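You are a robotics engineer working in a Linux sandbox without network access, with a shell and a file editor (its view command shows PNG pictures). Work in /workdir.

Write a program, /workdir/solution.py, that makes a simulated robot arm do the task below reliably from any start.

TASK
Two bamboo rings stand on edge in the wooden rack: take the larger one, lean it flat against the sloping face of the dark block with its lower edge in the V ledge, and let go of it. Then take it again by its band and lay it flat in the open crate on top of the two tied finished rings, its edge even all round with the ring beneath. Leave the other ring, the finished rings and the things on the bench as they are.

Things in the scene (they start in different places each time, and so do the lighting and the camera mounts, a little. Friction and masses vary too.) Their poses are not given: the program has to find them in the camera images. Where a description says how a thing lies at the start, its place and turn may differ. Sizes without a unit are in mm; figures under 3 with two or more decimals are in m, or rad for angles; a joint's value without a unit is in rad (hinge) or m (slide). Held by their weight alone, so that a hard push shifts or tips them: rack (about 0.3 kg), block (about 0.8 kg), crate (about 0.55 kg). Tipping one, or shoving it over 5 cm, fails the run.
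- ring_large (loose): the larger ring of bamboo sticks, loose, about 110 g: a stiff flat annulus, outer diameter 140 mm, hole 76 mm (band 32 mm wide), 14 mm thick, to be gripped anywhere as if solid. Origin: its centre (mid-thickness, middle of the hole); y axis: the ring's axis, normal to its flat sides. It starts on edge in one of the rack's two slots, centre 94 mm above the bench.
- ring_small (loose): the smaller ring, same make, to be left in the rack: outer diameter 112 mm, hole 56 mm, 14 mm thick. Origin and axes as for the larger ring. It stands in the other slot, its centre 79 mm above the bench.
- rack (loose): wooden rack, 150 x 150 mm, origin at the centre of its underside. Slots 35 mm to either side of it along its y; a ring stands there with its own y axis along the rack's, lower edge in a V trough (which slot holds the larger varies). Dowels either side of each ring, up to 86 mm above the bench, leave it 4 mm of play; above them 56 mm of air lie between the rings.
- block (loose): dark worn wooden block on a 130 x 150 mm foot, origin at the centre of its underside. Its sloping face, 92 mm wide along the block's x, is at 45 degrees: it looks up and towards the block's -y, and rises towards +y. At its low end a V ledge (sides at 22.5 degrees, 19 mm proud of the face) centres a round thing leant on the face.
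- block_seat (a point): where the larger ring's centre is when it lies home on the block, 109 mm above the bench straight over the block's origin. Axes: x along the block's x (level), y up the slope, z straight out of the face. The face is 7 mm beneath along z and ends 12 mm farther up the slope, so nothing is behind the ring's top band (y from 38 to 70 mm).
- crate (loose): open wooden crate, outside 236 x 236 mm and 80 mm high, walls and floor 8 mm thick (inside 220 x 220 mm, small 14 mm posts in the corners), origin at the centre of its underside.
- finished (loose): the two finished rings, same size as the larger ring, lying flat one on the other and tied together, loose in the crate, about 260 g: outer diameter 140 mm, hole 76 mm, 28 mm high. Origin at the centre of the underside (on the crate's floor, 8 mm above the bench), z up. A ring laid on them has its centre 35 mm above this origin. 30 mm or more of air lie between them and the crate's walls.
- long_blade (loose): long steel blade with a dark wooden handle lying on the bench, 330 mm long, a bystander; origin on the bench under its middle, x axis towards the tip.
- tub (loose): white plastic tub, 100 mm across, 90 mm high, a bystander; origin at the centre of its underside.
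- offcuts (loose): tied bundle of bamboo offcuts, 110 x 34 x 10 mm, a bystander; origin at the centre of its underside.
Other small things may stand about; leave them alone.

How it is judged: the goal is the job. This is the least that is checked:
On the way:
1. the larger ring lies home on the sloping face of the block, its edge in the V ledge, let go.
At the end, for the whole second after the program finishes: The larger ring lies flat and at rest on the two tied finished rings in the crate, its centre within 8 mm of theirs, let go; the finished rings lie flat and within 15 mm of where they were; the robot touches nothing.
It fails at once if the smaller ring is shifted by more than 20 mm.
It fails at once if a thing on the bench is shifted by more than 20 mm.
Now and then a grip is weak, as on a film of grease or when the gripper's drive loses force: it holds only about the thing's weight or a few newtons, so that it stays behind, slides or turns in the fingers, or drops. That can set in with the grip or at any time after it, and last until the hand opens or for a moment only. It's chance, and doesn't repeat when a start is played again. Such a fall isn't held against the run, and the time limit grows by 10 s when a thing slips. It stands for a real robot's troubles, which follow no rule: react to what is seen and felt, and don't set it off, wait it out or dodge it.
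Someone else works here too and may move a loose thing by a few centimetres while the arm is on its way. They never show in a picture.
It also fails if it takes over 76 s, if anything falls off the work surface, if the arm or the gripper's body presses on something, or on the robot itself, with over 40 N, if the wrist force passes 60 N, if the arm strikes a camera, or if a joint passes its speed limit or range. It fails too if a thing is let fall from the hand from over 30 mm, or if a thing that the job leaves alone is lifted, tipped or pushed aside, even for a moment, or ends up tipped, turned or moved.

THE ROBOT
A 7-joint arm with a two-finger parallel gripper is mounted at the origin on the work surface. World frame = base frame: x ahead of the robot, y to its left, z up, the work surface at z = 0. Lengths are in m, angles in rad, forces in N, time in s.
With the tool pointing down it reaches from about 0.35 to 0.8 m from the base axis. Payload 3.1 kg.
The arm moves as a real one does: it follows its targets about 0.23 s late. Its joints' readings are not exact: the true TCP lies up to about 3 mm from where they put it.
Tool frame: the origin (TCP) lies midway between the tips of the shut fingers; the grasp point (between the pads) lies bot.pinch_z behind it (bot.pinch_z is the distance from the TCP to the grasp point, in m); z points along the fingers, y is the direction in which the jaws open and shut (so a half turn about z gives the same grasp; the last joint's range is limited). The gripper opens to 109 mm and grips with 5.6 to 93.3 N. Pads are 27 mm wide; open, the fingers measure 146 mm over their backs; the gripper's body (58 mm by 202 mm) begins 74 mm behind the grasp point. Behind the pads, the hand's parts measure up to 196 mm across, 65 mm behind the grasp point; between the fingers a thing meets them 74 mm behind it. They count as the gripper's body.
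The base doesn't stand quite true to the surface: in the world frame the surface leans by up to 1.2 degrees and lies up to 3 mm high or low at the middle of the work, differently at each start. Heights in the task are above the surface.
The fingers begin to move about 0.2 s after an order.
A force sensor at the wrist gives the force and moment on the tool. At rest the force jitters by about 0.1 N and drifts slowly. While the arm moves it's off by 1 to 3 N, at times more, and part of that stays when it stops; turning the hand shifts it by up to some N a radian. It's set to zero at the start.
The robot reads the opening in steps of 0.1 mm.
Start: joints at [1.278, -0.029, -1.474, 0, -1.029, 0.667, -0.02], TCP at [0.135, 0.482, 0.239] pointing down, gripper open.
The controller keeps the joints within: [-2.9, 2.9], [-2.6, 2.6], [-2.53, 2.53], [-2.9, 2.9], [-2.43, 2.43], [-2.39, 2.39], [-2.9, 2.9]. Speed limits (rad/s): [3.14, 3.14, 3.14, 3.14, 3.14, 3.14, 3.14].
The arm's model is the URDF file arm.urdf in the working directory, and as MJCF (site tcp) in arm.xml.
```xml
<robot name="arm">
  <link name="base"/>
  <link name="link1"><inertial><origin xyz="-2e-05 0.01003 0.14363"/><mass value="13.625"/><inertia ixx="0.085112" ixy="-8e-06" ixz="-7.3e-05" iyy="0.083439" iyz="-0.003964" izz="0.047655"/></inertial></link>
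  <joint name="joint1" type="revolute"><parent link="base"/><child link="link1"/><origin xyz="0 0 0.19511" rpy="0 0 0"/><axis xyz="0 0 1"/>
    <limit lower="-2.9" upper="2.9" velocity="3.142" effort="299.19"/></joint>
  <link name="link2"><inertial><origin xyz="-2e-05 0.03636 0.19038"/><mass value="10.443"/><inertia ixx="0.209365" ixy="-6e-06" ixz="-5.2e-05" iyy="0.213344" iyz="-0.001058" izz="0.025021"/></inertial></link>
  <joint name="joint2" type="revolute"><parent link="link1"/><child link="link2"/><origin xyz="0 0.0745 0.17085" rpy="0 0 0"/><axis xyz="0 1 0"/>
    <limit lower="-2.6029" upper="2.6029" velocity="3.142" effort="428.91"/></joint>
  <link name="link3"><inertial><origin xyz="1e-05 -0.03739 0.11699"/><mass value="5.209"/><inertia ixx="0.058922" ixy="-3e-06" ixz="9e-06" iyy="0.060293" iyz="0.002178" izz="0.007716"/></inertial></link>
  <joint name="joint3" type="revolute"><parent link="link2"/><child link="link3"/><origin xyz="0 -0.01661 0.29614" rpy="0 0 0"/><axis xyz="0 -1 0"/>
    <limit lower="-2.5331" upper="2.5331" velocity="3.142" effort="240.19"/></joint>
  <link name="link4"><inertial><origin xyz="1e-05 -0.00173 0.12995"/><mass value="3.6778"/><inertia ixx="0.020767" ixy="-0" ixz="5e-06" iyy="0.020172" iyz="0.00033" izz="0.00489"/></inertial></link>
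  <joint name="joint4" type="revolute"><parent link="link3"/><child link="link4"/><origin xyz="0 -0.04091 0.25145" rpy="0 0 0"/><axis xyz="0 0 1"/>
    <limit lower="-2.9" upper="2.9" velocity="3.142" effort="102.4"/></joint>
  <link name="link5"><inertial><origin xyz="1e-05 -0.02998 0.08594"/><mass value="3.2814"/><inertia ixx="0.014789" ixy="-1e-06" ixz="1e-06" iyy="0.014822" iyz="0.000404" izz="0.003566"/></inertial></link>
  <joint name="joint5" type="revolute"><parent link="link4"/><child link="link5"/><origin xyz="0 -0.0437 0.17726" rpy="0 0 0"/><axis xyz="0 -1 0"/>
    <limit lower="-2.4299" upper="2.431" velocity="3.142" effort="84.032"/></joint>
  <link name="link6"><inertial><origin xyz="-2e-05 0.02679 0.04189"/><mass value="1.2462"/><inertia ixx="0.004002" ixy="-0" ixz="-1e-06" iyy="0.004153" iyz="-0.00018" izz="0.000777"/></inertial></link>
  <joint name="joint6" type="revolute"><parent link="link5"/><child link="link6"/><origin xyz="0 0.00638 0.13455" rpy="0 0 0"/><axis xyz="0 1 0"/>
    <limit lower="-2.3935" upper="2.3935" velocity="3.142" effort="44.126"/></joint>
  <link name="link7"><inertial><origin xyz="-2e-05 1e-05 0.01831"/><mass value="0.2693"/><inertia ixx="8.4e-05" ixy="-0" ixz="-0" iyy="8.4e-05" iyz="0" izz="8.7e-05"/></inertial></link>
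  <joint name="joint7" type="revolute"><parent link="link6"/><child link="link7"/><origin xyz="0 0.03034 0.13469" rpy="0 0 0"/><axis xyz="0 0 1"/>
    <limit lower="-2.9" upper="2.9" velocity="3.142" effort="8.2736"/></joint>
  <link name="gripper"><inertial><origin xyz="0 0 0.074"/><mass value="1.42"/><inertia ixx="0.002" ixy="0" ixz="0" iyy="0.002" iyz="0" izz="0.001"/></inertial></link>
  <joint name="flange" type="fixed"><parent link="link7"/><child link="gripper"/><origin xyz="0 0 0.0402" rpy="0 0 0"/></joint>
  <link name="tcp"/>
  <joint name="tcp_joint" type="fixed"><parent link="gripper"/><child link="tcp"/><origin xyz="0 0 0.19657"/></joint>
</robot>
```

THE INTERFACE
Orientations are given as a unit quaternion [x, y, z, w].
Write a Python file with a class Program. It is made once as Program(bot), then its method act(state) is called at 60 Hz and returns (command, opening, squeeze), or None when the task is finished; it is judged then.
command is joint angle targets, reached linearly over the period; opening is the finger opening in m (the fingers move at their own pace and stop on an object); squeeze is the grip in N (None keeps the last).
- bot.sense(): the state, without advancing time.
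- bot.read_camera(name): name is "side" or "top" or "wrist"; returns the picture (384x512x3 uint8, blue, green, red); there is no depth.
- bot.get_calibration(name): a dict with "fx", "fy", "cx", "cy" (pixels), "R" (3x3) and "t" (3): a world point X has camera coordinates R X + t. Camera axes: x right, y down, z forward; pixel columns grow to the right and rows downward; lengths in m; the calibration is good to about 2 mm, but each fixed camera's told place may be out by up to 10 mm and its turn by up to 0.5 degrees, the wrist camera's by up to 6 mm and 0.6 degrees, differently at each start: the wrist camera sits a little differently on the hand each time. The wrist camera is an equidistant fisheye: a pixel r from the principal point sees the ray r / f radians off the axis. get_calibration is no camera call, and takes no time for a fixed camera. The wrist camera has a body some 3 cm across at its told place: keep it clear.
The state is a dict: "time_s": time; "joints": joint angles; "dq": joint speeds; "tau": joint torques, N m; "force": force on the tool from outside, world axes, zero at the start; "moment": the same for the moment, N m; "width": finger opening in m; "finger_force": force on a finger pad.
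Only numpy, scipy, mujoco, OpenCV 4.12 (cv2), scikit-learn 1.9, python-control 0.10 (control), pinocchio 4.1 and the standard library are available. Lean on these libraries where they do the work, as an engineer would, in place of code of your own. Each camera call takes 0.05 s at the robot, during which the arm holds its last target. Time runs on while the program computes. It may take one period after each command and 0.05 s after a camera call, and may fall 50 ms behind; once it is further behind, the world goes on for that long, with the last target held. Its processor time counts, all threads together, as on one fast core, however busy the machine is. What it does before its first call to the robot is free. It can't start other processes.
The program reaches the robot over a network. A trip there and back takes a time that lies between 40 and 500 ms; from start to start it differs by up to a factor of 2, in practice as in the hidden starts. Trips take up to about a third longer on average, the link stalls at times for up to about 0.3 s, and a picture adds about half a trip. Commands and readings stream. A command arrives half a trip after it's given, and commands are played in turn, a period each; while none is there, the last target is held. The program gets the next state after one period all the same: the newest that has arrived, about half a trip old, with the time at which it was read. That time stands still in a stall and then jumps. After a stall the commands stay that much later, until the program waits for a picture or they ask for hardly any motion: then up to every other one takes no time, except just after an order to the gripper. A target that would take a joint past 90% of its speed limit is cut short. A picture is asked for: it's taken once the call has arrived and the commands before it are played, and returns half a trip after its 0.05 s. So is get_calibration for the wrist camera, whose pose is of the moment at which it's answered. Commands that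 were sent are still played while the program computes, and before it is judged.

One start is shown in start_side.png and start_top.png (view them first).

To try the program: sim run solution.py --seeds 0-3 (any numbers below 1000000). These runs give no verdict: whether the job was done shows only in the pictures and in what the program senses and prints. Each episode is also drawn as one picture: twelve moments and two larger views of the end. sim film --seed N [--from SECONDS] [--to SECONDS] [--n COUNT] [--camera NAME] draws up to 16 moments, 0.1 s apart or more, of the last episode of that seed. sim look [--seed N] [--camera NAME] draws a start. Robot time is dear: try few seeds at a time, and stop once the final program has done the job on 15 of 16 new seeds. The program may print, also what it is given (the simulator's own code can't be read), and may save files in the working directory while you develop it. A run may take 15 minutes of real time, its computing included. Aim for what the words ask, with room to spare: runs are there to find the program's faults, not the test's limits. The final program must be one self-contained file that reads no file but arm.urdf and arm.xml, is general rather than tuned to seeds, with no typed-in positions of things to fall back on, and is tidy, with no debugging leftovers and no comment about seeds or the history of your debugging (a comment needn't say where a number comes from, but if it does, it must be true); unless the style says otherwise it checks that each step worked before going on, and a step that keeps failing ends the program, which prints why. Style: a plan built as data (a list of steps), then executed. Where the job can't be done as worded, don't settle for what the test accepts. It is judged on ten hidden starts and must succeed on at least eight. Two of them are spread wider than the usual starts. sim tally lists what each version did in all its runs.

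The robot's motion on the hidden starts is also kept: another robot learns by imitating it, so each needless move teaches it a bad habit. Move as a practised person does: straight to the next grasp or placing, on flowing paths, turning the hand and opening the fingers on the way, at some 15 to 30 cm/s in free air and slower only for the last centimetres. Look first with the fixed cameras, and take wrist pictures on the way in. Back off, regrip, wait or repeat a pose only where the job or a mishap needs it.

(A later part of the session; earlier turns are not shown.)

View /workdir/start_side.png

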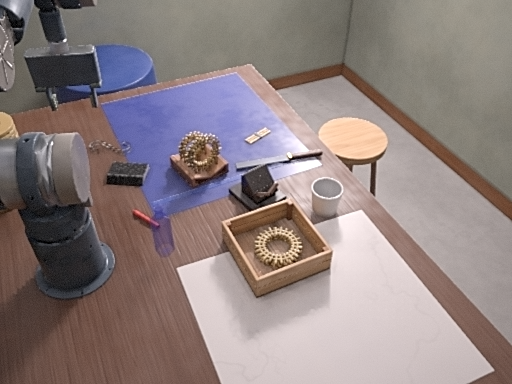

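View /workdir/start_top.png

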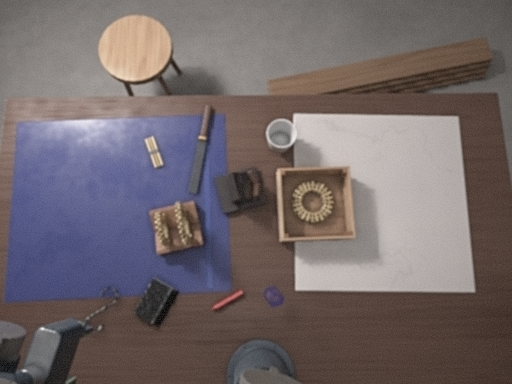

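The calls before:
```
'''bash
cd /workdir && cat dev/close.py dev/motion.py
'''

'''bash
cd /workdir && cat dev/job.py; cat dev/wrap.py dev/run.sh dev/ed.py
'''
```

```text


# ---------------------------------------------------------------- close looks

MOVED = [(grid((0.056, 0.004), (0.056, 0.004), None, (0.24, 0.08)), 75, 2),
         (grid((0.006, 0.001), (0.006, 0.001), (0.009, 0.003), (0.06, 0.02)), 20, 0)]
SLID = [(grid((0.056, 0.002), (0.056, 0.002), None), 75, 1),
        (grid((0.004, 0.001), (0.004, 0.001), (0.009, 0.003)), 16, 0)]
RING_NEARBY = [(grid((0.016, 0.002), (0.016, 0.002), (0.008, 0.004), (0.12, 0.12), (0.12, 0.12)), 35, 1)]
RING_SIGMA = (0.005, 0.005, 0.005, 0.05, 0.05)
STANDING_SIGMA = (0.01, 0.01, 0.004, 0.1)
SEEN = 0.2  # least score of a fit that is believed


def refind(name, view, model, starts, others=()):
    """Where a thing stands now, some centimetres at most from one of the places where it may have been."""
    fits = [fit([view], model, x, STANDING_SIGMA[:len(x)], others, MOVED if len(x) == 4 else SLID) for x in starts]
    x, score = max(fits, key=lambda f: f[1])
    if score < SEEN:
        raise Mishap(f"the {name} is not where it was")
    return x


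def refit_ring(views, T, sigma, others=(), searches=()):
    x, score = fit(views, lambda x: ring_model(nudge(T, x)), np.zeros(5), sigma, others, searches)
    return nudge(T, x), score


def facing(normal, towards):
    """Rotation whose z is `normal` and whose y leans as far as it can along `towards`."""
    x = unit(np.cross(towards, normal))
    T = np.eye(4)
    T[:3, :3] = np.c_[x, np.cross(normal, x), normal]
    return T


def peep_under(view, ring, finished):
    """The finished rings' place: as it was, unless they show beside the ring that lies on them."""
    near = [(grid((0.012, 0.002), (0.012, 0.002), None), 20, 1)]
    fits = [fit([view], finished_model, finished + 0.024 * np.array([np.cos(a), np.sin(a), 0]), (0.01, 0.01, 0.001),
                [(LARGE, ring)], near, (1.5, 1.2)) for a in np.arange(6) * np.pi / 3]
    fits = [f for f in fits if np.hypot(*(f[0][:2] - ring[:2, 3])) > 0.01]
    print('peep',np.round([f[1] for f in fits],2))
    return max([(finished, 2 * SEEN), *fits], key=lambda f: f[1])[0]


def likely_spots(view, others):
    """Rays (at unit drop) towards bamboo in a view that none of the known rings accounts for."""
    eye, spots = view.camera[:3, 3], np.dstack([BENCH, np.full(BENCH.shape[:2], 0.04)])[::2, ::2]
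    known = [thing for thing in others if thing[0].cue == "bamboo"] + view.screens
    blind = hidden(known, eye, eye + 2 * (spots.reshape(-1, 3) - eye)).reshape(spots.shape[:2])
    blind |= (np.abs(view.project(spots) - view.size / 2) > view.size / 2).any(2)
    blind = cv2.resize(cv2.dilate(blind.astype(np.uint8), np.ones((3, 3))), BENCH.shape[1::-1])
    sticks = plan_view(view, np.minimum(speckle(view), 0.06) * (view.cues["bamboo"] > 0.02), 0.04) * (1 - blind)
    return [(np.r_[place, 0.04] - eye) / (eye[2] - 0.04) for place in peaks(sticks, 0, 0.07, 2)]


def hunt_ring(views, others, guesses):
    """Poses that the larger ring may have come to rest in, with their scores, the best first."""
    moves = grid((0.044, 0.004), (0.044, 0.004), (0.016, 0.016))
    def slide(T):
        scores = Outlines(views, lambda x: ring_model(shifted(T, x)), np.zeros(3), others, 50).score(moves, 2)
        return scores.max(), shifted(T, moves[scores.argmax()])

    starts = [slide(T)[1] for T in guesses]
    for view in views:
        eye = view.camera[:3, 3]
        for ray in likely_spots(view, others):
            tries = []
            for tilt, count in ((0, 1), (0.4, 6), (0.9, 8), (np.pi / 2, 8)):
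                centre = eye + ray * (eye[2] - 0.015 - LARGE.outer * np.sin(tilt))
                headings = np.arange(count) * (np.pi if tilt > 1 else 2 * np.pi) / count
                tries += [slide(pose(centre, (tilt * np.cos(a), tilt * np.sin(a), 0))) for a in headings]
            starts += [T for _, T in tries[:1] + sorted(tries[1:], key=lambda t: t[0])[-2:]]
    near = [(grid(*[(0.006, 0.003)] * 2, (0.012, 0.004), *[(0.2, 0.1)] * 2), 24, 1)]
    fits = [refit_ring(views, T, (0.01,) * 3 + (0.2,) * 2, others, near * 2) for T in starts]
    return sorted((f for f in fits if f[1] > SEEN and f[0][2, 3] > -0.01), key=lambda f: -f[1])


# ---------------------------------------------------------------- moving

FAST, NEAR, CREEP = 0.27, 0.09, 0.01  # m/s: free air, last centimetres, feeling for a contact
TURN_RATE = 1.3  # rad/s
BLEND = np.hanning(29)[1:-1] / np.hanning(29).sum()  # rounds the corners, the start and the stop of a path
MOST_TWIST = 2.3
JOINT_STEP = 0.75 * np.pi * DT


class Arm:
    """Kinematics of the arm."""
    EASE = np.array([1, 1, 1, 0.7, 1, 1, 1.5])  # how readily each joint takes up a motion

    def __init__(self):
        self.model = mujoco.MjModel.from_xml_path("arm.xml")
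        self.data = mujoco.MjData(self.model)
        self.low, self.high = (self.model.jnt_range + (0.03, -0.03)).T

    def tool(self, joints):
        self.data.qpos[:] = joints
        mujoco.mj_kinematics(self.model, self.data)
        T = pose(self.data.site_xpos[0])
        T[:3, :3] = self.data.site_xmat[0].reshape(3, 3)
        return T

    def solve(self, joints, goal, rounds=2):
        jacobian = np.zeros((6, 7))
        for _ in range(rounds):
            T = self.tool(joints)
            mujoco.mj_comPos(self.model, self.data)
            mujoco.mj_jacSite(self.model, self.data, jacobian[:3], jacobian[3:], 0)
            error = np.r_[goal[:3, 3] - T[:3, 3], rotvec(goal[:3, :3] @ T[:3, :3].T)]
            eased = jacobian * self.EASE
            step = self.EASE * (eased.T @ np.linalg.solve(eased @ eased.T + 1e-4 * np.eye(6), error))
            joints = np.clip(joints + step, self.low, self.high)
        return joints

    def reaches(self, joints, goal):
        for T in path(self.tool(joints), [(goal, FAST)])[::-10][::-1]:
            joints = self.solve(joints, T)
        return max(apart(self.tool(joints), goal)) < 0.003


def apart(A, B):
    """Distance and angle between two poses."""
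    return np.linalg.norm(A[:3, 3] - B[:3, 3]), np.linalg.norm(rotvec(A[:3, :3].T @ B[:3, :3]))


def twist(T):
    """How far the hand is turned from the middle of its last joint's range, where the camera faces outward."""
    return abs(wrap(yaw_of(T) + np.pi - np.arctan2(T[1, 3], T[0, 3])))


def between(A, B, share):
    T = pose(turn=share * rotvec(B[:3, :3] @ A[:3, :3].T)) @ A
    T[:3, 3] = A[:3, 3] + share * (B[:3, 3] - A[:3, 3])
    return T


def path(start, legs):
    """Tool poses, one per period, along legs of (pose, speed) with rounded corners."""
    times, knots, last = [0.0], [np.r_[start[:3, 3], 0, 0, 0]], start
    for T, speed in legs:
        distance, angle = apart(last, T)
        times.append(times[-1] + max(distance / speed, angle / TURN_RATE, DT))
        knots.append(np.r_[T[:3, 3], rotvec(T[:3, :3] @ start[:3, :3].T)])
        last = T
    clock = np.arange(2 - len(BLEND), times[-1] / DT + len(BLEND)) * DT
    line = np.array([np.convolve(np.interp(clock, times, k), BLEND, "valid") for k in np.transpose(knots)]).T
    poses = np.tile(np.eye(4), (len(line), 1, 1))
    poses[:, :3, :3], poses[:, :3, 3] = Rotation.from_rotvec(line[:, 3:]).as_matrix() @ start[:3, :3], line[:, :3]
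    return poses


def hand_points(width):
    """Points on the gripper's surface, short of the very fingertips."""
    fingers = grid((13.5, 13.5), (9, 18 / 2), (32, 16)) + (0, width / MM / 2 + 9, -38)
    body = grid((29, 29 / 2), (101, 101 / 6), (20, 20)) + (0, 0, -105)
    carriage = grid((24, 24), (22, 22), None) + (0, width / MM / 2 + 22, -77)
    half = np.r_[fingers, carriage]
    return np.r_[half, half * (1, -1, 1), body, [(-88, -9, -180)]] * MM


RIM_POINTS = LARGE.rows[::5, 0]


def clearance(poses, points, obstacles):
    """Least distance of the tool's points from each obstacle (rows) at each tool pose (columns), up to 3 cm."""
    world = (points @ poses[:, :3, :3].transpose(0, 2, 1) + poses[:, None, :3, 3]).reshape(-1, 3)
    gaps = np.full((len(obstacles), len(world)), 0.03)
    for gap, (shape, T) in zip(gaps, obstacles):
        near = (np.linalg.norm(world - T[:3, 3], axis=1) < 0.22) & (world[:, 2] < 0.2)
        gap[near] = np.minimum(shape.distance(apply(inv(T), world[near])), 0.03)
    return gaps.reshape(len(obstacles), len(poses), -1).min(2)


# ---------------------------------------------------------------- the robot

@dataclass(frozen=True)
class Grip:
    """A way to hold the ring. Its y axis points from its centre to the fingers."""
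    ring: np.ndarray  # the ring's pose in the tool frame
    opening: float    # before taking it
    widths: tuple     # least and greatest opening while it is held
    standoff: float   # how far back the wrist camera sees all of the ring


BY_SIDES = Grip(pose((0, 0, 45 * MM)) @ facing(np.array([0, -1.0, 0]), -UP), 44 * MM, (9 * MM, 20 * MM), 0.125)
BY_BAND = Grip(pose((0, -54 * MM, -5.5 * MM), (0, np.pi, 0)), 44 * MM, (27 * MM, 40 * MM), 0.075)
TURNED_OVER = pose(turn=(0, np.pi, 0))
SQUEEZE = 40.0


class Dropped(Mishap):
    """The ring is no longer in the hand."""


class Robot:
    """Motion, gripper and cameras. Methods that take time yield one command per period."""

    def __init__(self, bot):
        self.bot, self.arm = bot, Arm()
        self.state = bot.sense()
        self.joints, self.opening = self.state["joints"], self.state["width"]
        self.goal = self.arm.tool(self.joints)
        self.grip = self.held = None  # how the ring is gripped, and its pose in the tool frame
        self.lens = self.mount = None

    @property
    def tool(self):
        return self.arm.tool(self.state["joints"])

    def command(self, T):
        step = self.arm.solve(self.joints, T) - self.joints
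        self.joints, self.goal = self.joints + step / max(1, np.abs(step).max() / JOINT_STEP), T
        return self.joints, self.opening, SQUEEZE

    def wait(self, seconds, until=lambda: False):
        for _ in range(round(seconds / DT)):
            if until():
                return
            yield self.command(self.goal)

    def settle(self, within=2 * MM):
        yield from self.wait(2, lambda: apart(self.tool, self.goal)[0] < within and np.abs(self.state["dq"]).max() < 0.06)

    def slipped(self):
        return self.grip is not None and self.state["width"] < self.grip.widths[0]

    def move(self, legs):
        """Follow the legs; brake along them if the ring leaves the hand."""
        poses = path(self.goal, legs)
        for k, T in enumerate(poses):
            if self.slipped():
                for ahead in np.cumsum(np.linspace(1, 0, 12)):
                    rest = poses[min(k - 1 + int(ahead), len(poses) - 1):]
                    yield self.command(between(rest[0], rest[:2][-1], ahead % 1) if k else self.goal)
                raise Dropped("the ring slipped from the fingers")
            yield self.command(T)
        if apart(self.arm.tool(self.joints), self.goal)[0] > 0.005:
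            self.goal = self.arm.tool(self.joints)
            raise Mishap("the arm does not reach there")

    def feel(self, legs, threshold, within=0.7 * MM):
        """Follow the legs until something pushes back, and stop there. Returns whether it did."""
        poses, forces, places = path(self.goal, legs), [], []
        for k in range(len(poses) + 60):
            if self.slipped():
                raise Dropped("the ring slipped from the fingers")
            forces.append(self.state["force"])
            places.append(self.tool)
            if k > 20:
                # The sensor's noise grows with the arm's speed.
                speed = np.abs(self.state["dq"]).max()
                push = np.linalg.norm(forces[-3:] - np.median(forces[-40:-5], axis=0), axis=1).min()
                if push > threshold + 12 * speed:
                    overrun = self.goal
                    for share in (0.4, 0.8, 1):
                        yield self.command(between(overrun, places[-4], share))
                    return True
            if k >= len(poses) and apart(places[k], self.goal)[0] < within:
                break
            yield self.command(poses[min(k, len(poses) - 1)])
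        return False

    def travel(self, goal, obstacles, leave=None):
        """Go to a pose in free air, setting out along `leave`, and no higher than the obstacles demand."""
        points = hand_points(self.opening if self.grip is None else self.state["width"])
        if self.grip is not None:
            points = np.r_[points, apply(self.held, RIM_POINTS)]
        way_out = 0 if leave is None else np.linalg.norm(leave)
        options = []
        for extra in np.arange(0, 0.15, 0.02):
            out = shifted(self.goal, extra * UP if leave is None else leave + extra * unit(leave))
            via = between(out, goal, 0.6)
            via[2, 3] = max(via[2, 3], out[2, 3]) if extra else via[2, 3]
            legs = [(out, 0.8 * FAST), (via, FAST), (goal, FAST)]
            poses = path(self.goal, legs)[::4]
            gaps = clearance(poses, points, obstacles)
            # Keep 2 cm away from everything, except from what is nearer than that at either end.
            gone = np.linalg.norm(poses[:, :3, 3] - self.goal[:3, 3], axis=1)
            from_start = gaps[:, :1] - 0.003 + 0.4 * np.maximum(gone - 0.8 * way_out, 0)
            wanted = np.minimum(np.minimum(from_start, gaps[:, -1:] - 0.003), 0.02)
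            shortfall = np.maximum(wanted - gaps, 0).max(1).sum()
            options.append((shortfall + 0.03 * extra, legs))
            if shortfall < MM:
                break
        yield from self.move(min(options, key=lambda o: o[0])[1])

    def close(self, grip, held):
        """Shut the fingers on the ring, which should lie at `held` in the tool frame."""
        self.opening, readings = 0.0, []
        def shut():
            now, width = self.state["time_s"], self.state["width"]
            readings.append((now, width))
            earlier = [w for t, w in readings if t < now - 0.1]
            steady = earlier and earlier[-1] - width < 0.3 * MM and width < earlier[0] - 3 * MM
            return steady or (self.state["finger_force"] > 0.8 * SQUEEZE and width < grip.widths[1])
        yield from self.wait(2, shut)
        if not grip.widths[0] < self.state["width"] < grip.widths[1]:
            width, self.opening = self.state["width"], grip.opening
            yield from self.wait(0.4)
            raise Mishap(f"the fingers shut to {width / MM:.0f} mm, which is not the ring")
        self.grip, self.held = grip, held

    def release(self, opening):
        self.opening, self.grip, before = opening, None, self.state["width"]
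        yield from self.wait(2, lambda: self.state["width"] > (before + opening) / 2)

    def fixed_view(self, name):
        lens = self.bot.get_calibration(name)
        return View(self.bot.read_camera(name), lens, told_pose(lens))

    def calibrate_wrist(self):
        self.lens = self.bot.get_calibration("wrist")
        self.state = self.bot.sense()
        told = inv(self.tool) @ told_pose(self.lens)
        self.mount = find_mount(self.bot.read_camera("wrist"), self.lens, told, self.state["width"])

    def look(self):
        """Come to rest and return the wrist camera's view."""
        yield from self.settle(4 * MM)
        yield from self.wait(1, lambda: self.grip or abs(self.state["width"] - self.opening) < 2 * MM)
        picture = self.bot.read_camera("wrist")
        self.state = self.bot.sense()
        if self.slipped():
            raise Dropped("the ring slipped from the fingers")
        return View(picture, self.lens, self.tool @ self.mount, True, [(hand_shape(self.state["width"]), self.tool)])


def told_pose(lens):
    T = pose(lens["t"])
    T[:3, :3] = lens["R"]
    return inv(T)
```

```text


# ---------------------------------------------------------------- the job

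class Job:
    """What is known of the bench, and the steps of the work."""

    def __init__(self, robot):
        self.robot = robot
        self.rack = self.block = self.crate = None  # x, y, z, yaw
        self.finished = None    # x, y and the bench's z under the finished rings
        self.clutter = None
        self.ring = None        # the larger ring's pose, where it lies or was last taken
        self.place = None       # "rack", "seat" or "loose"; None while it has to be searched for
        self.views = []         # pictures of a loose ring where it lies
        self.inspected = False  # whether the hand waits at the ring, having just measured it
        self.grasp = None       # the grip and the tool pose chosen for taking it
        self.leave = None       # the hand's way out, while it is among things

    def things(self):
        rack = standing(self.rack)
        return [(RACK, rack), (DOWELS, rack), (SMALL, rack @ SMALL_SLOT), *block_model(self.block),
                *crate_model(self.crate), finished_model(self.finished)[0]]

    def seat(self):
        return standing(self.block) @ SEAT

    def stack_top(self):
        return self.finished + (FINISHED_HEIGHT + FINISHED.half + LARGE.half) * UP

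    def lies_home(self):
        off = inv(self.seat()) @ self.ring
        return self.inspected and self.place == "seat" and np.hypot(*off[:2, 3]) < 0.005 and abs(off[2, 2]) > 0.992

    def lies_even(self):
        off = self.ring[:3, 3] - self.stack_top()
        return self.inspected and np.hypot(*off[:2]) < 0.004 and abs(off[2]) < 0.01 and abs(self.ring[2, 2]) > 0.992

    def go(self, goal):
        distance, angle = apart(self.robot.goal, goal)
        if distance > 0.02 or angle > 0.15:
            lying = [(LARGE, self.ring)] if self.place and self.robot.grip is None else []
            leave, self.leave = self.leave, None
            yield from self.robot.travel(goal, self.things() + lying, leave)

    def look_over_bench(self):
        top, side = self.robot.fixed_view("top"), self.robot.fixed_view("side")
        self.robot.calibrate_wrist()
        self.rack, self.block, self.crate, self.finished = survey(top, side)
        self.clutter = clutter_map(top)
        self.ring, self.place = standing(self.rack) @ LARGE_SLOT, "rack"
        yield from ()

    # ---- a lost ring

    def lose_ring(self):
        """Open the empty hand. A ring lost just after it was taken has probably stayed behind."""
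        robot = self.robot
        last = robot.tool @ robot.held
        if apart(last, self.ring)[0] > 0.09:
            self.ring, self.place = last, None
        robot.opening, robot.grip = robot.grip.opening, None
        self.views, self.leave = [], -0.03 * robot.goal[:3, 2]

    def search(self):
        """Rise to an overview and find the fallen ring. If that fails, the next overview is nearer the middle."""
        robot = self.robot
        yield from self.go(shifted(facing(-UP, robot.goal[:3, 1]), np.r_[self.ring[:2, 3], 0.3]))
        wrist = yield from robot.look()
        side = robot.fixed_view("side")
        self.restock(wrist, side)
        known = {"rack": standing(self.rack) @ LARGE_SLOT, "seat": self.seat()}
        found = hunt_ring([wrist, side], self.things(), [*known.values(), pose(self.stack_top())])
        ring = self.tell_from_finished(found)
        if ring is None:
            self.ring = between(self.ring, self.seat(), 0.6)
            raise Mishap("the ring is not to be seen")
        self.ring, self.place, self.views = ring, "loose", [wrist, side]
        for place, T in known.items():
            if apart(ring, T)[0] < 0.012 and abs(ring[:3, 2] @ T[:3, 2]) > 0.98:
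                self.ring, self.place = T, place

    def tell_from_finished(self, found):
        """The best find, where the upper finished ring may be among the finds: it looks just like the loose one."""
        offsets = [T[:3, 3] - self.stack_top() for T, _ in found]
        elsewhere = [f for f, off in zip(found, offsets) if np.hypot(*off[:2]) > 0.03 or off[2] > 0.012]
        on_top = [f for f, off in zip(found, offsets) if off[2] > -LARGE.half]
        if elsewhere and elsewhere[0][1] > 1.4 * SEEN:
            return elsewhere[0][0]
        return on_top[0][0] if on_top else elsewhere[0][0] if elsewhere else None

    def restock(self, wrist, side):
        """Follow things that the falling ring may have nudged, and line the side camera up with them."""
        crate = self.crate
        nudged = [(grid((0.026, 0.002), (0.026, 0.002), None, (0.12, 0.04)), 36, 1)]
        for name, model in (("rack", lambda x: rack_model(x)[::2]), ("block", block_model), ("crate", crate_model)):
            x, score = fit([wrist], model, getattr(self, name), STANDING_SIGMA, searches=nudged)
            if score > 1.5 * SEEN:
                setattr(self, name, x)
        self.finished = np.r_[self.finished[:2] + (self.crate - crate)[:2], self.crate[2]]
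        things, camera = self.things(), side.camera
        def aim(x):
            return camera @ pose(turn=x) @ inv(camera)
        x, _ = fit([side], lambda x: [(shape, aim(x) @ T) for shape, T in things], np.zeros(3), (0.01,) * 3,
                   searches=[(grid((0.02, 0.002), (0.02, 0.002), None), 16, 0)], widths=(1.5, 1.0))
        side.camera, side.screens = inv(aim(x)) @ camera, wrist.screens

    # ---- taking the ring

    def choose_grasp(self):
        """The grip and the tool pose for taking the ring where it lies."""
        robot, centre = self.robot, self.ring[:3, 3]
        normal = self.ring[:3, 2] * np.copysign(1, self.ring[2, 2])
        upright = shifted(facing(normal, UP), centre)
        if self.place == "rack":
            return BY_SIDES, min((T @ inv(BY_SIDES.ring) for T in (upright, upright @ TURNED_OVER)), key=twist)
        if self.place == "seat":
            return BY_BAND, upright @ inv(BY_BAND.ring)

        options = []
        for turn in np.radians(np.arange(-165, 181, 15)):
            ring = upright @ pose(turn=(0, 0, turn))
            if normal[2] > 0.4:
                options.append((BY_BAND, ring @ inv(BY_BAND.ring)))
            if ring[2, 1] > 0.5:
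                options += [(BY_SIDES, T @ inv(BY_SIDES.ring)) for T in (ring, ring @ TURNED_OVER)]
        points, merits = hand_points(BY_BAND.opening), []
        for grip, T in options:
            gap = min(clearance(np.array([T, T @ pose((0, 0, -0.03))]), points, self.things()).min(),
                      apply(T, points)[:, 2].min() + 0.008)
            cells = np.clip((apply(T, points)[:, :2] - BENCH[0, 0]) / CELL, 0, np.subtract(self.clutter.shape, 1))
            clutter = self.clutter[tuple(cells.astype(int).T)].mean()
            merits.append(min(gap, 0.008) - 0.002 * apart(T, robot.goal)[1] + 0.03 * T[2, 3] - 0.01 * clutter
                          - 0.003 * (grip is BY_SIDES) if gap > 0 and twist(T) < MOST_TWIST else -np.inf)
        for k in np.argsort(merits)[::-1][:6]:
            if np.isfinite(merits[k]) and robot.arm.reaches(robot.joints, options[k][1]):
                return options[k]
        self.place = None
        raise Mishap("the ring lies where the fingers can't get at it")

    def inspect(self):
        """Go to where the grasp begins and measure the ring from there."""
        if self.inspected:
            return
        if self.place is None:
            yield from self.search()
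        self.grasp = self.choose_grasp()
        for _ in range(3):
            grip, grasp = self.grasp
            self.robot.opening = grip.opening
            yield from self.go(grasp @ pose((0, 0, -0.12 if self.place == "loose" else -grip.standoff)))
            view = yield from self.robot.look()
            place, self.place = self.place, None
            ring, score = {"rack": self.see_in_rack, "seat": self.see_on_seat, "loose": self.see_loose}[place](view)
            if score < SEEN:
                raise Mishap("the ring is not where it was expected")
            self.ring, self.place, self.views = ring, place, [view]
            self.grasp = self.choose_grasp()
            if self.grasp[0] is grip and apart(self.grasp[1], self.robot.goal)[1] < 0.4:
                self.inspected = True
                return
        raise Mishap("no way to take the ring holds up to a closer look")

    def see_in_rack(self, view):
        self.rack = refind("rack", view, rack_model, [self.rack, self.rack + (0, 0, 0, np.pi)])
        return refit_ring([view], standing(self.rack) @ LARGE_SLOT, (0.002, 0.001, 0.003, 0.02, 0.03), self.things())

    def see_on_seat(self, view):
        block = refind("block", view, lambda x: block_model(x) + ring_model(standing(x) @ SEAT), [self.block])
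        ring, score = refit_ring([view], standing(block) @ SEAT, RING_SIGMA, block_model(block), RING_NEARBY)
        if score < 1.5 * SEEN:
            return ring, 0.0
        self.block = fit([view], block_model, block, (0.01, 0.01, 0.0003, 0.1), [(LARGE, ring)])[0]
        return ring, score

    def see_loose(self, view):
        shifts = [(grid((0.03, 0.002), (0.03, 0.002), (0.012, 0.006), None, None), 45, 1)]
        ring, score = refit_ring([view], self.ring, RING_SIGMA, self.things(), shifts + RING_NEARBY)
        if apart(ring, self.ring)[0] < 0.008:
            ring = refit_ring([view, *self.views], ring, RING_SIGMA, self.things())[0]
        return ring, score

    def take(self):
        robot, self.inspected = self.robot, False
        grip, grasp = self.grasp
        back = -grasp[:3, 2]
        self.leave = 0.04 * back
        legs = [(shifted(grasp, 0.05 * back), 0.8 * FAST), (shifted(grasp, 0.02 * back), 0.6 * FAST), (grasp, NEAR)]
        if self.place == "loose":
            legs[-1:] = [(shifted(grasp, 0.005 * back), 0.5 * NEAR), (grasp, CREEP)]
        if (yield from robot.feel(legs, 3.0, 3 * MM)):
            if apart(robot.goal, grasp)[0] > 0.008:
                raise Mishap("the fingers met something on the way to the ring")
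            yield from robot.move([(shifted(robot.goal, MM * back), NEAR)])
        self.ring = grasp @ grip.ring
        yield from robot.close(grip, inv(robot.goal) @ self.ring)
        self.leave = (0.1 if grip is BY_SIDES else 0.035) * UP

    def measure_held(self, view, others=()):
        """Follow the ring's pose in the hand, where it may have slid or swung about the fingers."""
        robot = self.robot
        ring = robot.tool @ robot.held
        if robot.grip is BY_SIDES:
            seen, score = refit_ring([view], ring, (0.003, 0.0005, 0.0005, 0.005, 0.005), others,
                                     [(grid((0.04, 0.002), None, None, None, None), 60, 1)])
            # Edge on, only one ragged end shows: that tells a slip, but no finer place than was known.
            if score > SEEN and apart(seen, ring)[0] > 0.004:
                ring = seen
        else:
            pinch, fits = pose(inv(BY_BAND.ring)[:3, 3]), [(ring, SEEN)]
            near = [(grid((0.012, 0.002), (0.004, 0.002), (0.008, 0.004), (0.1, 0.1), (0.2, 0.1)), 40, 1)]
            for droop, roll in ((0, 0), (0.25, 0), (0.5, 0), (0, 0.4), (0, -0.4), (0.75, 0)):
                start = ring @ pinch @ pose(turn=(droop, roll, 0)) @ inv(pinch)
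                fits.append(refit_ring([view], start, (0.003, 0.003, 0.004, 0.05, 0.05), others, near))
                if fits[-1][1] > 2 * SEEN:
                    break
            ring = max(fits, key=lambda f: f[1])[0]
        robot.held = inv(robot.tool) @ ring
        return ring

    def touch_down(self, legs, early):
        """Feel along the legs for the ring's support, which must not come `early` by more than this."""
        touched = yield from self.robot.feel(legs, 1.6)
        self.leave = 0.02 * UP
        if touched and apart(self.robot.goal, legs[-1][0])[0] > early:
            raise Mishap("the ring met something on its way down")

    # ---- the block

    def over_seat(self, up_slope, off_face, steeper=0.0):
        """Tool pose that holds the ring near its seat, tipped up about its lower edge by `steeper`."""
        edge = pose((0, -LARGE.outer, -LARGE.half))
        tipped = edge @ pose(turn=(steeper, 0, 0)) @ inv(edge)
        return self.seat() @ pose((0, up_slope, off_face)) @ tipped @ inv(self.robot.held)

    def lean(self):
        robot = self.robot
        if robot.grip is BY_SIDES:
            as_taken = twist(self.over_seat(0, 0))
            if as_taken > np.pi / 2:
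                robot.held = robot.held @ TURNED_OVER
        yield from self.go(self.over_seat(0.026, 0.034))
        view = yield from robot.look()
        ring = self.measure_held(view)
        self.block = refind("block", view, block_model, [self.block], [(LARGE, ring)])

        # Where the rack stands close behind the block, the ring is set down a little steeper and sinks back.
        angles = np.radians(np.arange(0, 16, 2))
        poses = np.array([self.over_seat(-0.003, 0, angle) for angle in angles])
        gaps = clearance(poses, hand_points(robot.grip.opening), self.things()[:3]).min(0)
        steeper = angles[np.minimum(gaps, 0.008).argmax()]
        air = 1.5 * MM if robot.grip is BY_SIDES else 3 * MM  # so that the ledge is met before the face
        yield from self.touch_down([(self.over_seat(0.022, 0.008, steeper), 0.5 * FAST),
                                    (self.over_seat(0.004, air, steeper), 0.6 * NEAR),
                                    (self.over_seat(-0.007, air, steeper), CREEP)], early=0.031)

        # Let go only if the block is still there: beside the ledge, the ring would roll off.
        view = yield from robot.look()
        ring, before = robot.tool @ robot.held, self.seat()
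        self.block = refind("block", view, block_model, [self.block], [(LARGE, ring)])
        sideways, _, outward = (inv(before) @ self.seat())[:3, 3]
        print('touch',steeper,gaps[0].round(3),((inv(before)@ring)[:3,3]*1e3).round(1),round(sideways*1e3,1),round(outward*1e3,1))
        if abs(sideways) > 0.004 or abs(outward) > 0.006:
            raise Mishap("the block has moved")
        # A finger in the hole must stand well clear, or the ring would come to hang on it.
        yield from robot.release(robot.grip.opening + 0.016 * (robot.grip is BY_BAND))
        self.ring, self.place, self.leave = self.seat(), "seat", -0.04 * robot.goal[:3, 2]

    def check_home(self):
        yield from self.inspect()
        print('seat',((inv(self.seat()) @ self.ring)[:3,3]*1e3).round(1))
        if not self.lies_home():
            raise Mishap("the ring does not lie home on the block")

    # ---- the crate

    def on_stack(self, room):
        """Tool pose that lays the ring on the finished rings, turned just enough for `room` at the crate's walls."""
        robot = self.robot
        level = shifted(facing(UP, (robot.goal @ robot.held)[:3, 1]), self.stack_top())
        turns = np.radians(np.arange(-90, 91, 5))
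        options = np.array([level @ pose(turn=(0, 0, turn)) @ inv(robot.held) for turn in turns])
        gaps = clearance(options, hand_points(BY_BAND.opening), crate_model(self.crate))[0]
        merit = np.minimum(gaps, room) - 0.004 * np.abs(turns) - [twist(T) > MOST_TWIST for T in options]
        return options[merit.argmax()]

    def lay(self):
        robot = self.robot
        if robot.grip is BY_SIDES:
            raise Mishap("held by its sides, the ring can't be laid flat", resume="lean it on the block")
        # From a little to one side, the wrist camera sees the finished rings past the one in the hand.
        goal = self.on_stack(0.014)
        yield from self.go(shifted(goal, 0.05 * goal[:3, 0] + 0.12 * UP))
        view = yield from robot.look()
        ring = self.measure_held(view, finished_model(self.finished)[:1])
        self.finished = refind("stack of finished rings", view, finished_model, [self.finished], [(LARGE, ring)])
        self.crate = refind("crate", view, lambda x: crate_model(np.r_[x[:2], self.finished[2], x[3]]), [self.crate],
                            [(LARGE, ring)])
        self.crate[2] = self.finished[2]

        goal = self.on_stack(0.008)
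        yield from self.touch_down([(shifted(goal, 0.06 * UP), 0.7 * FAST), (shifted(goal, 0.025 * UP), 0.5 * FAST),
                                    (shifted(goal, 0.005 * UP), 0.6 * NEAR), (shifted(goal, -0.006 * UP), CREEP)],
                                   early=0.016)
        print('laid',((robot.goal-goal)[:3,3]*1e3).round(1))
        self.ring = goal @ robot.held
        yield from robot.release(BY_BAND.opening)
        self.place, self.leave = "loose", None

    def check_even(self):
        robot = self.robot
        if not self.inspected:
            yield from robot.move([(shifted(robot.goal, 0.11 * UP), FAST)])
            view = yield from robot.look()
            self.ring, score = refit_ring([view], self.ring, RING_SIGMA, self.things(), RING_NEARBY)
            if score < 1.5 * SEEN:
                self.place = None
                raise Mishap("the ring does not show on the finished rings")
            self.finished = peep_under(view, self.ring, self.finished)
            self.views, self.inspected = [view], True
        off = np.hypot(*(self.ring[:2, 3] - self.finished[:2]))
        if not self.lies_even():
            self.inspected = False
            raise Mishap(f"the ring does not lie flat and even ({off / MM:.0f} mm off centre)")
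        print(f"Done: the ring lies flat, {off / MM:.1f} mm from the centre of the finished rings.")


@dataclass(frozen=True)
class Step:
    name: str
    work: Callable           # a method of Job; it raises Mishap if it did not work
    retry: str               # the step to go on from after a mishap that leaves the hand empty
    unless: Callable = None  # the step is not needed if this holds, as when the ring has slipped into place


PLAN = [
    Step("look over the bench", Job.look_over_bench, retry="look over the bench"),
    Step("go to the ring", Job.inspect, retry="go to the ring"),
    Step("take it", Job.take, retry="go to the ring", unless=Job.lies_home),
    Step("lean it on the block", Job.lean, retry="go to the ring", unless=Job.lies_home),
    Step("check that it lies home", Job.check_home, retry="go to the ring"),
    Step("go to its band", Job.inspect, retry="go to its band"),
    Step("take it by its band", Job.take, retry="go to its band", unless=Job.lies_even),
    Step("lay it on the finished rings", Job.lay, retry="go to its band", unless=Job.lies_even),
    Step("check that it lies even", Job.check_even, retry="go to its band"),
]
TRIES = 5


class Program:
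    def __init__(self, bot):
        self.robot = Robot(bot)
        self.job = Job(self.robot)
        self.commands = self.execute(PLAN)

    def execute(self, plan):
        names, failures, at = [step.name for step in plan], Counter(), 0
        while at < len(plan):
            step = plan[at]
            try:
                if not (step.unless and step.unless(self.job)):
                    yield from step.work(self.job)
                at += 1
            except Mishap as mishap:
                print(f"{self.robot.state['time_s']:.1f} s, {step.name}: {mishap}.")
                failures[step.name] += 1
                if failures[step.name] == TRIES:
                    print(f"Giving up: '{step.name}' has failed {TRIES} times.")
                    return
                if isinstance(mishap, Dropped):
                    self.job.lose_ring()
                at = names.index(mishap.resume or (step.retry if self.robot.grip is None else step.name))

    def act(self, state):
        self.robot.state = state
        return next(self.commands, None)


# ---- dev recording
import pickle, time as _time
_P=Program; _fit=fit; _VI=View.__init__; REC=dict(log=[],views=[],fits=[],ev=[])
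def _vi(s,picture,lens,camera,fisheye=False,screens=()):
    _VI(s,picture,lens,camera,fisheye,screens); s.id=len(REC['views'])
    r=REC['prog'].robot;j=REC['prog'].job
    REC['views'].append(dict(pic=picture,lens=lens,camera=camera,fish=fisheye,state=r.state,mount=r.mount,held=r.held if r.grip else None,job={k:v for k,v in vars(j).items() if k not in('robot','views')}))
View.__init__=_vi
_names={id(v):k for k,v in list(globals().items()) if isinstance(v,(Boxes,Ring,Hoops))}
def fit(views,model,x,*a,**k):
    r=_fit(views,model,x,*a,**k)
    if views[0].fisheye: REC['fits'].append((views[0].id,[(_names.get(id(s)),T) for s,T in model(r[0])],np.array(x),r[0],r[1]))
    return r
def _step(st):
    def w(job):
        REC['ev'].append((job.robot.state['time_s'],st.name)); REC['step']=st.name; yield from st.work(job)
    return Step(st.name,w,st.retry,st.unless)
PLAN=[_step(s) for s in PLAN]
class Program(_P):
    def __init__(s,bot):
        REC['prog']=s;super().__init__(bot)
    def act(s,st):
        try: r=super().act(st)
        except Exception:
            import traceback;traceback.print_exc(file=__import__('sys').stdout);r=None
        if r is None:
            name='/workdir/data/r_%d.pkl'%round(abs(REC['views'][0]['lens']['t'][0])*1e6);print(name)
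            pickle.dump({k:v for k,v in REC.items() if k!='prog'},open(name,'wb'))
            return None
        r=HOOK(s,st,r)
        REC['log'].append((st,r,s.robot.goal));return r
_H={}
def HOOK(s,st,r):
    import os,json
    if 'cfg' not in _H:
        _H['cfg']=json.load(open('/workdir/dev/drop.json')); rng=np.random.default_rng(int(abs(REC['views'][0]['lens']['t'][0])*1e6)+_H['cfg'].get('salt',0))
        if _H['cfg'].get('steps'):
            _H['step'],lo,hi=_H['cfg']['steps'][rng.integers(len(_H['cfg']['steps']))];_H['at']=rng.uniform(lo,hi)*60;_H['n']=0
    if _H.get('step') and REC['step'].startswith(_H['step']):
        _H['n']+=1
        if _H['at']<=_H['n']<_H['at']+7 and s.robot.grip:
            if _H['n']<_H['at']+1: print('FORCED DROP',_H['step'],round(_H['at']/60,2))
            return r[0],s.robot.grip.opening+.01,r[2]
    return r
cd /workdir; sh dev/build.sh; sim run ${2:-dev/rec.py} --seeds $1 > data/out.txt 2>&1
python - <<'P'
import re,os
s=None
for l in open('data/out.txt'):
    m=re.match(r'seed (\d+):',l)
    if m:s=m[1]
    m=re.search(r'/workdir/data/r_\d+.pkl',l)
    if m: os.rename(m[0],f'data/run{s}.pkl')
    elif 'printed:' not in l and 'drawn' not in l: print(re.sub(r'\(forces.*limit\)','',l),end='')
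P
def sub(f,*pairs):
    s=open(f).read()
    for a,b in pairs:
        assert a in s,a
        s=s.replace(a,b)
    open(f,'w').write(s)
def cut(f,a,b,new):
    s=open(f).read();i=s.index(a);j=s.index(b,i);open(f,'w').write(s[:i]+new+s[j:])
```

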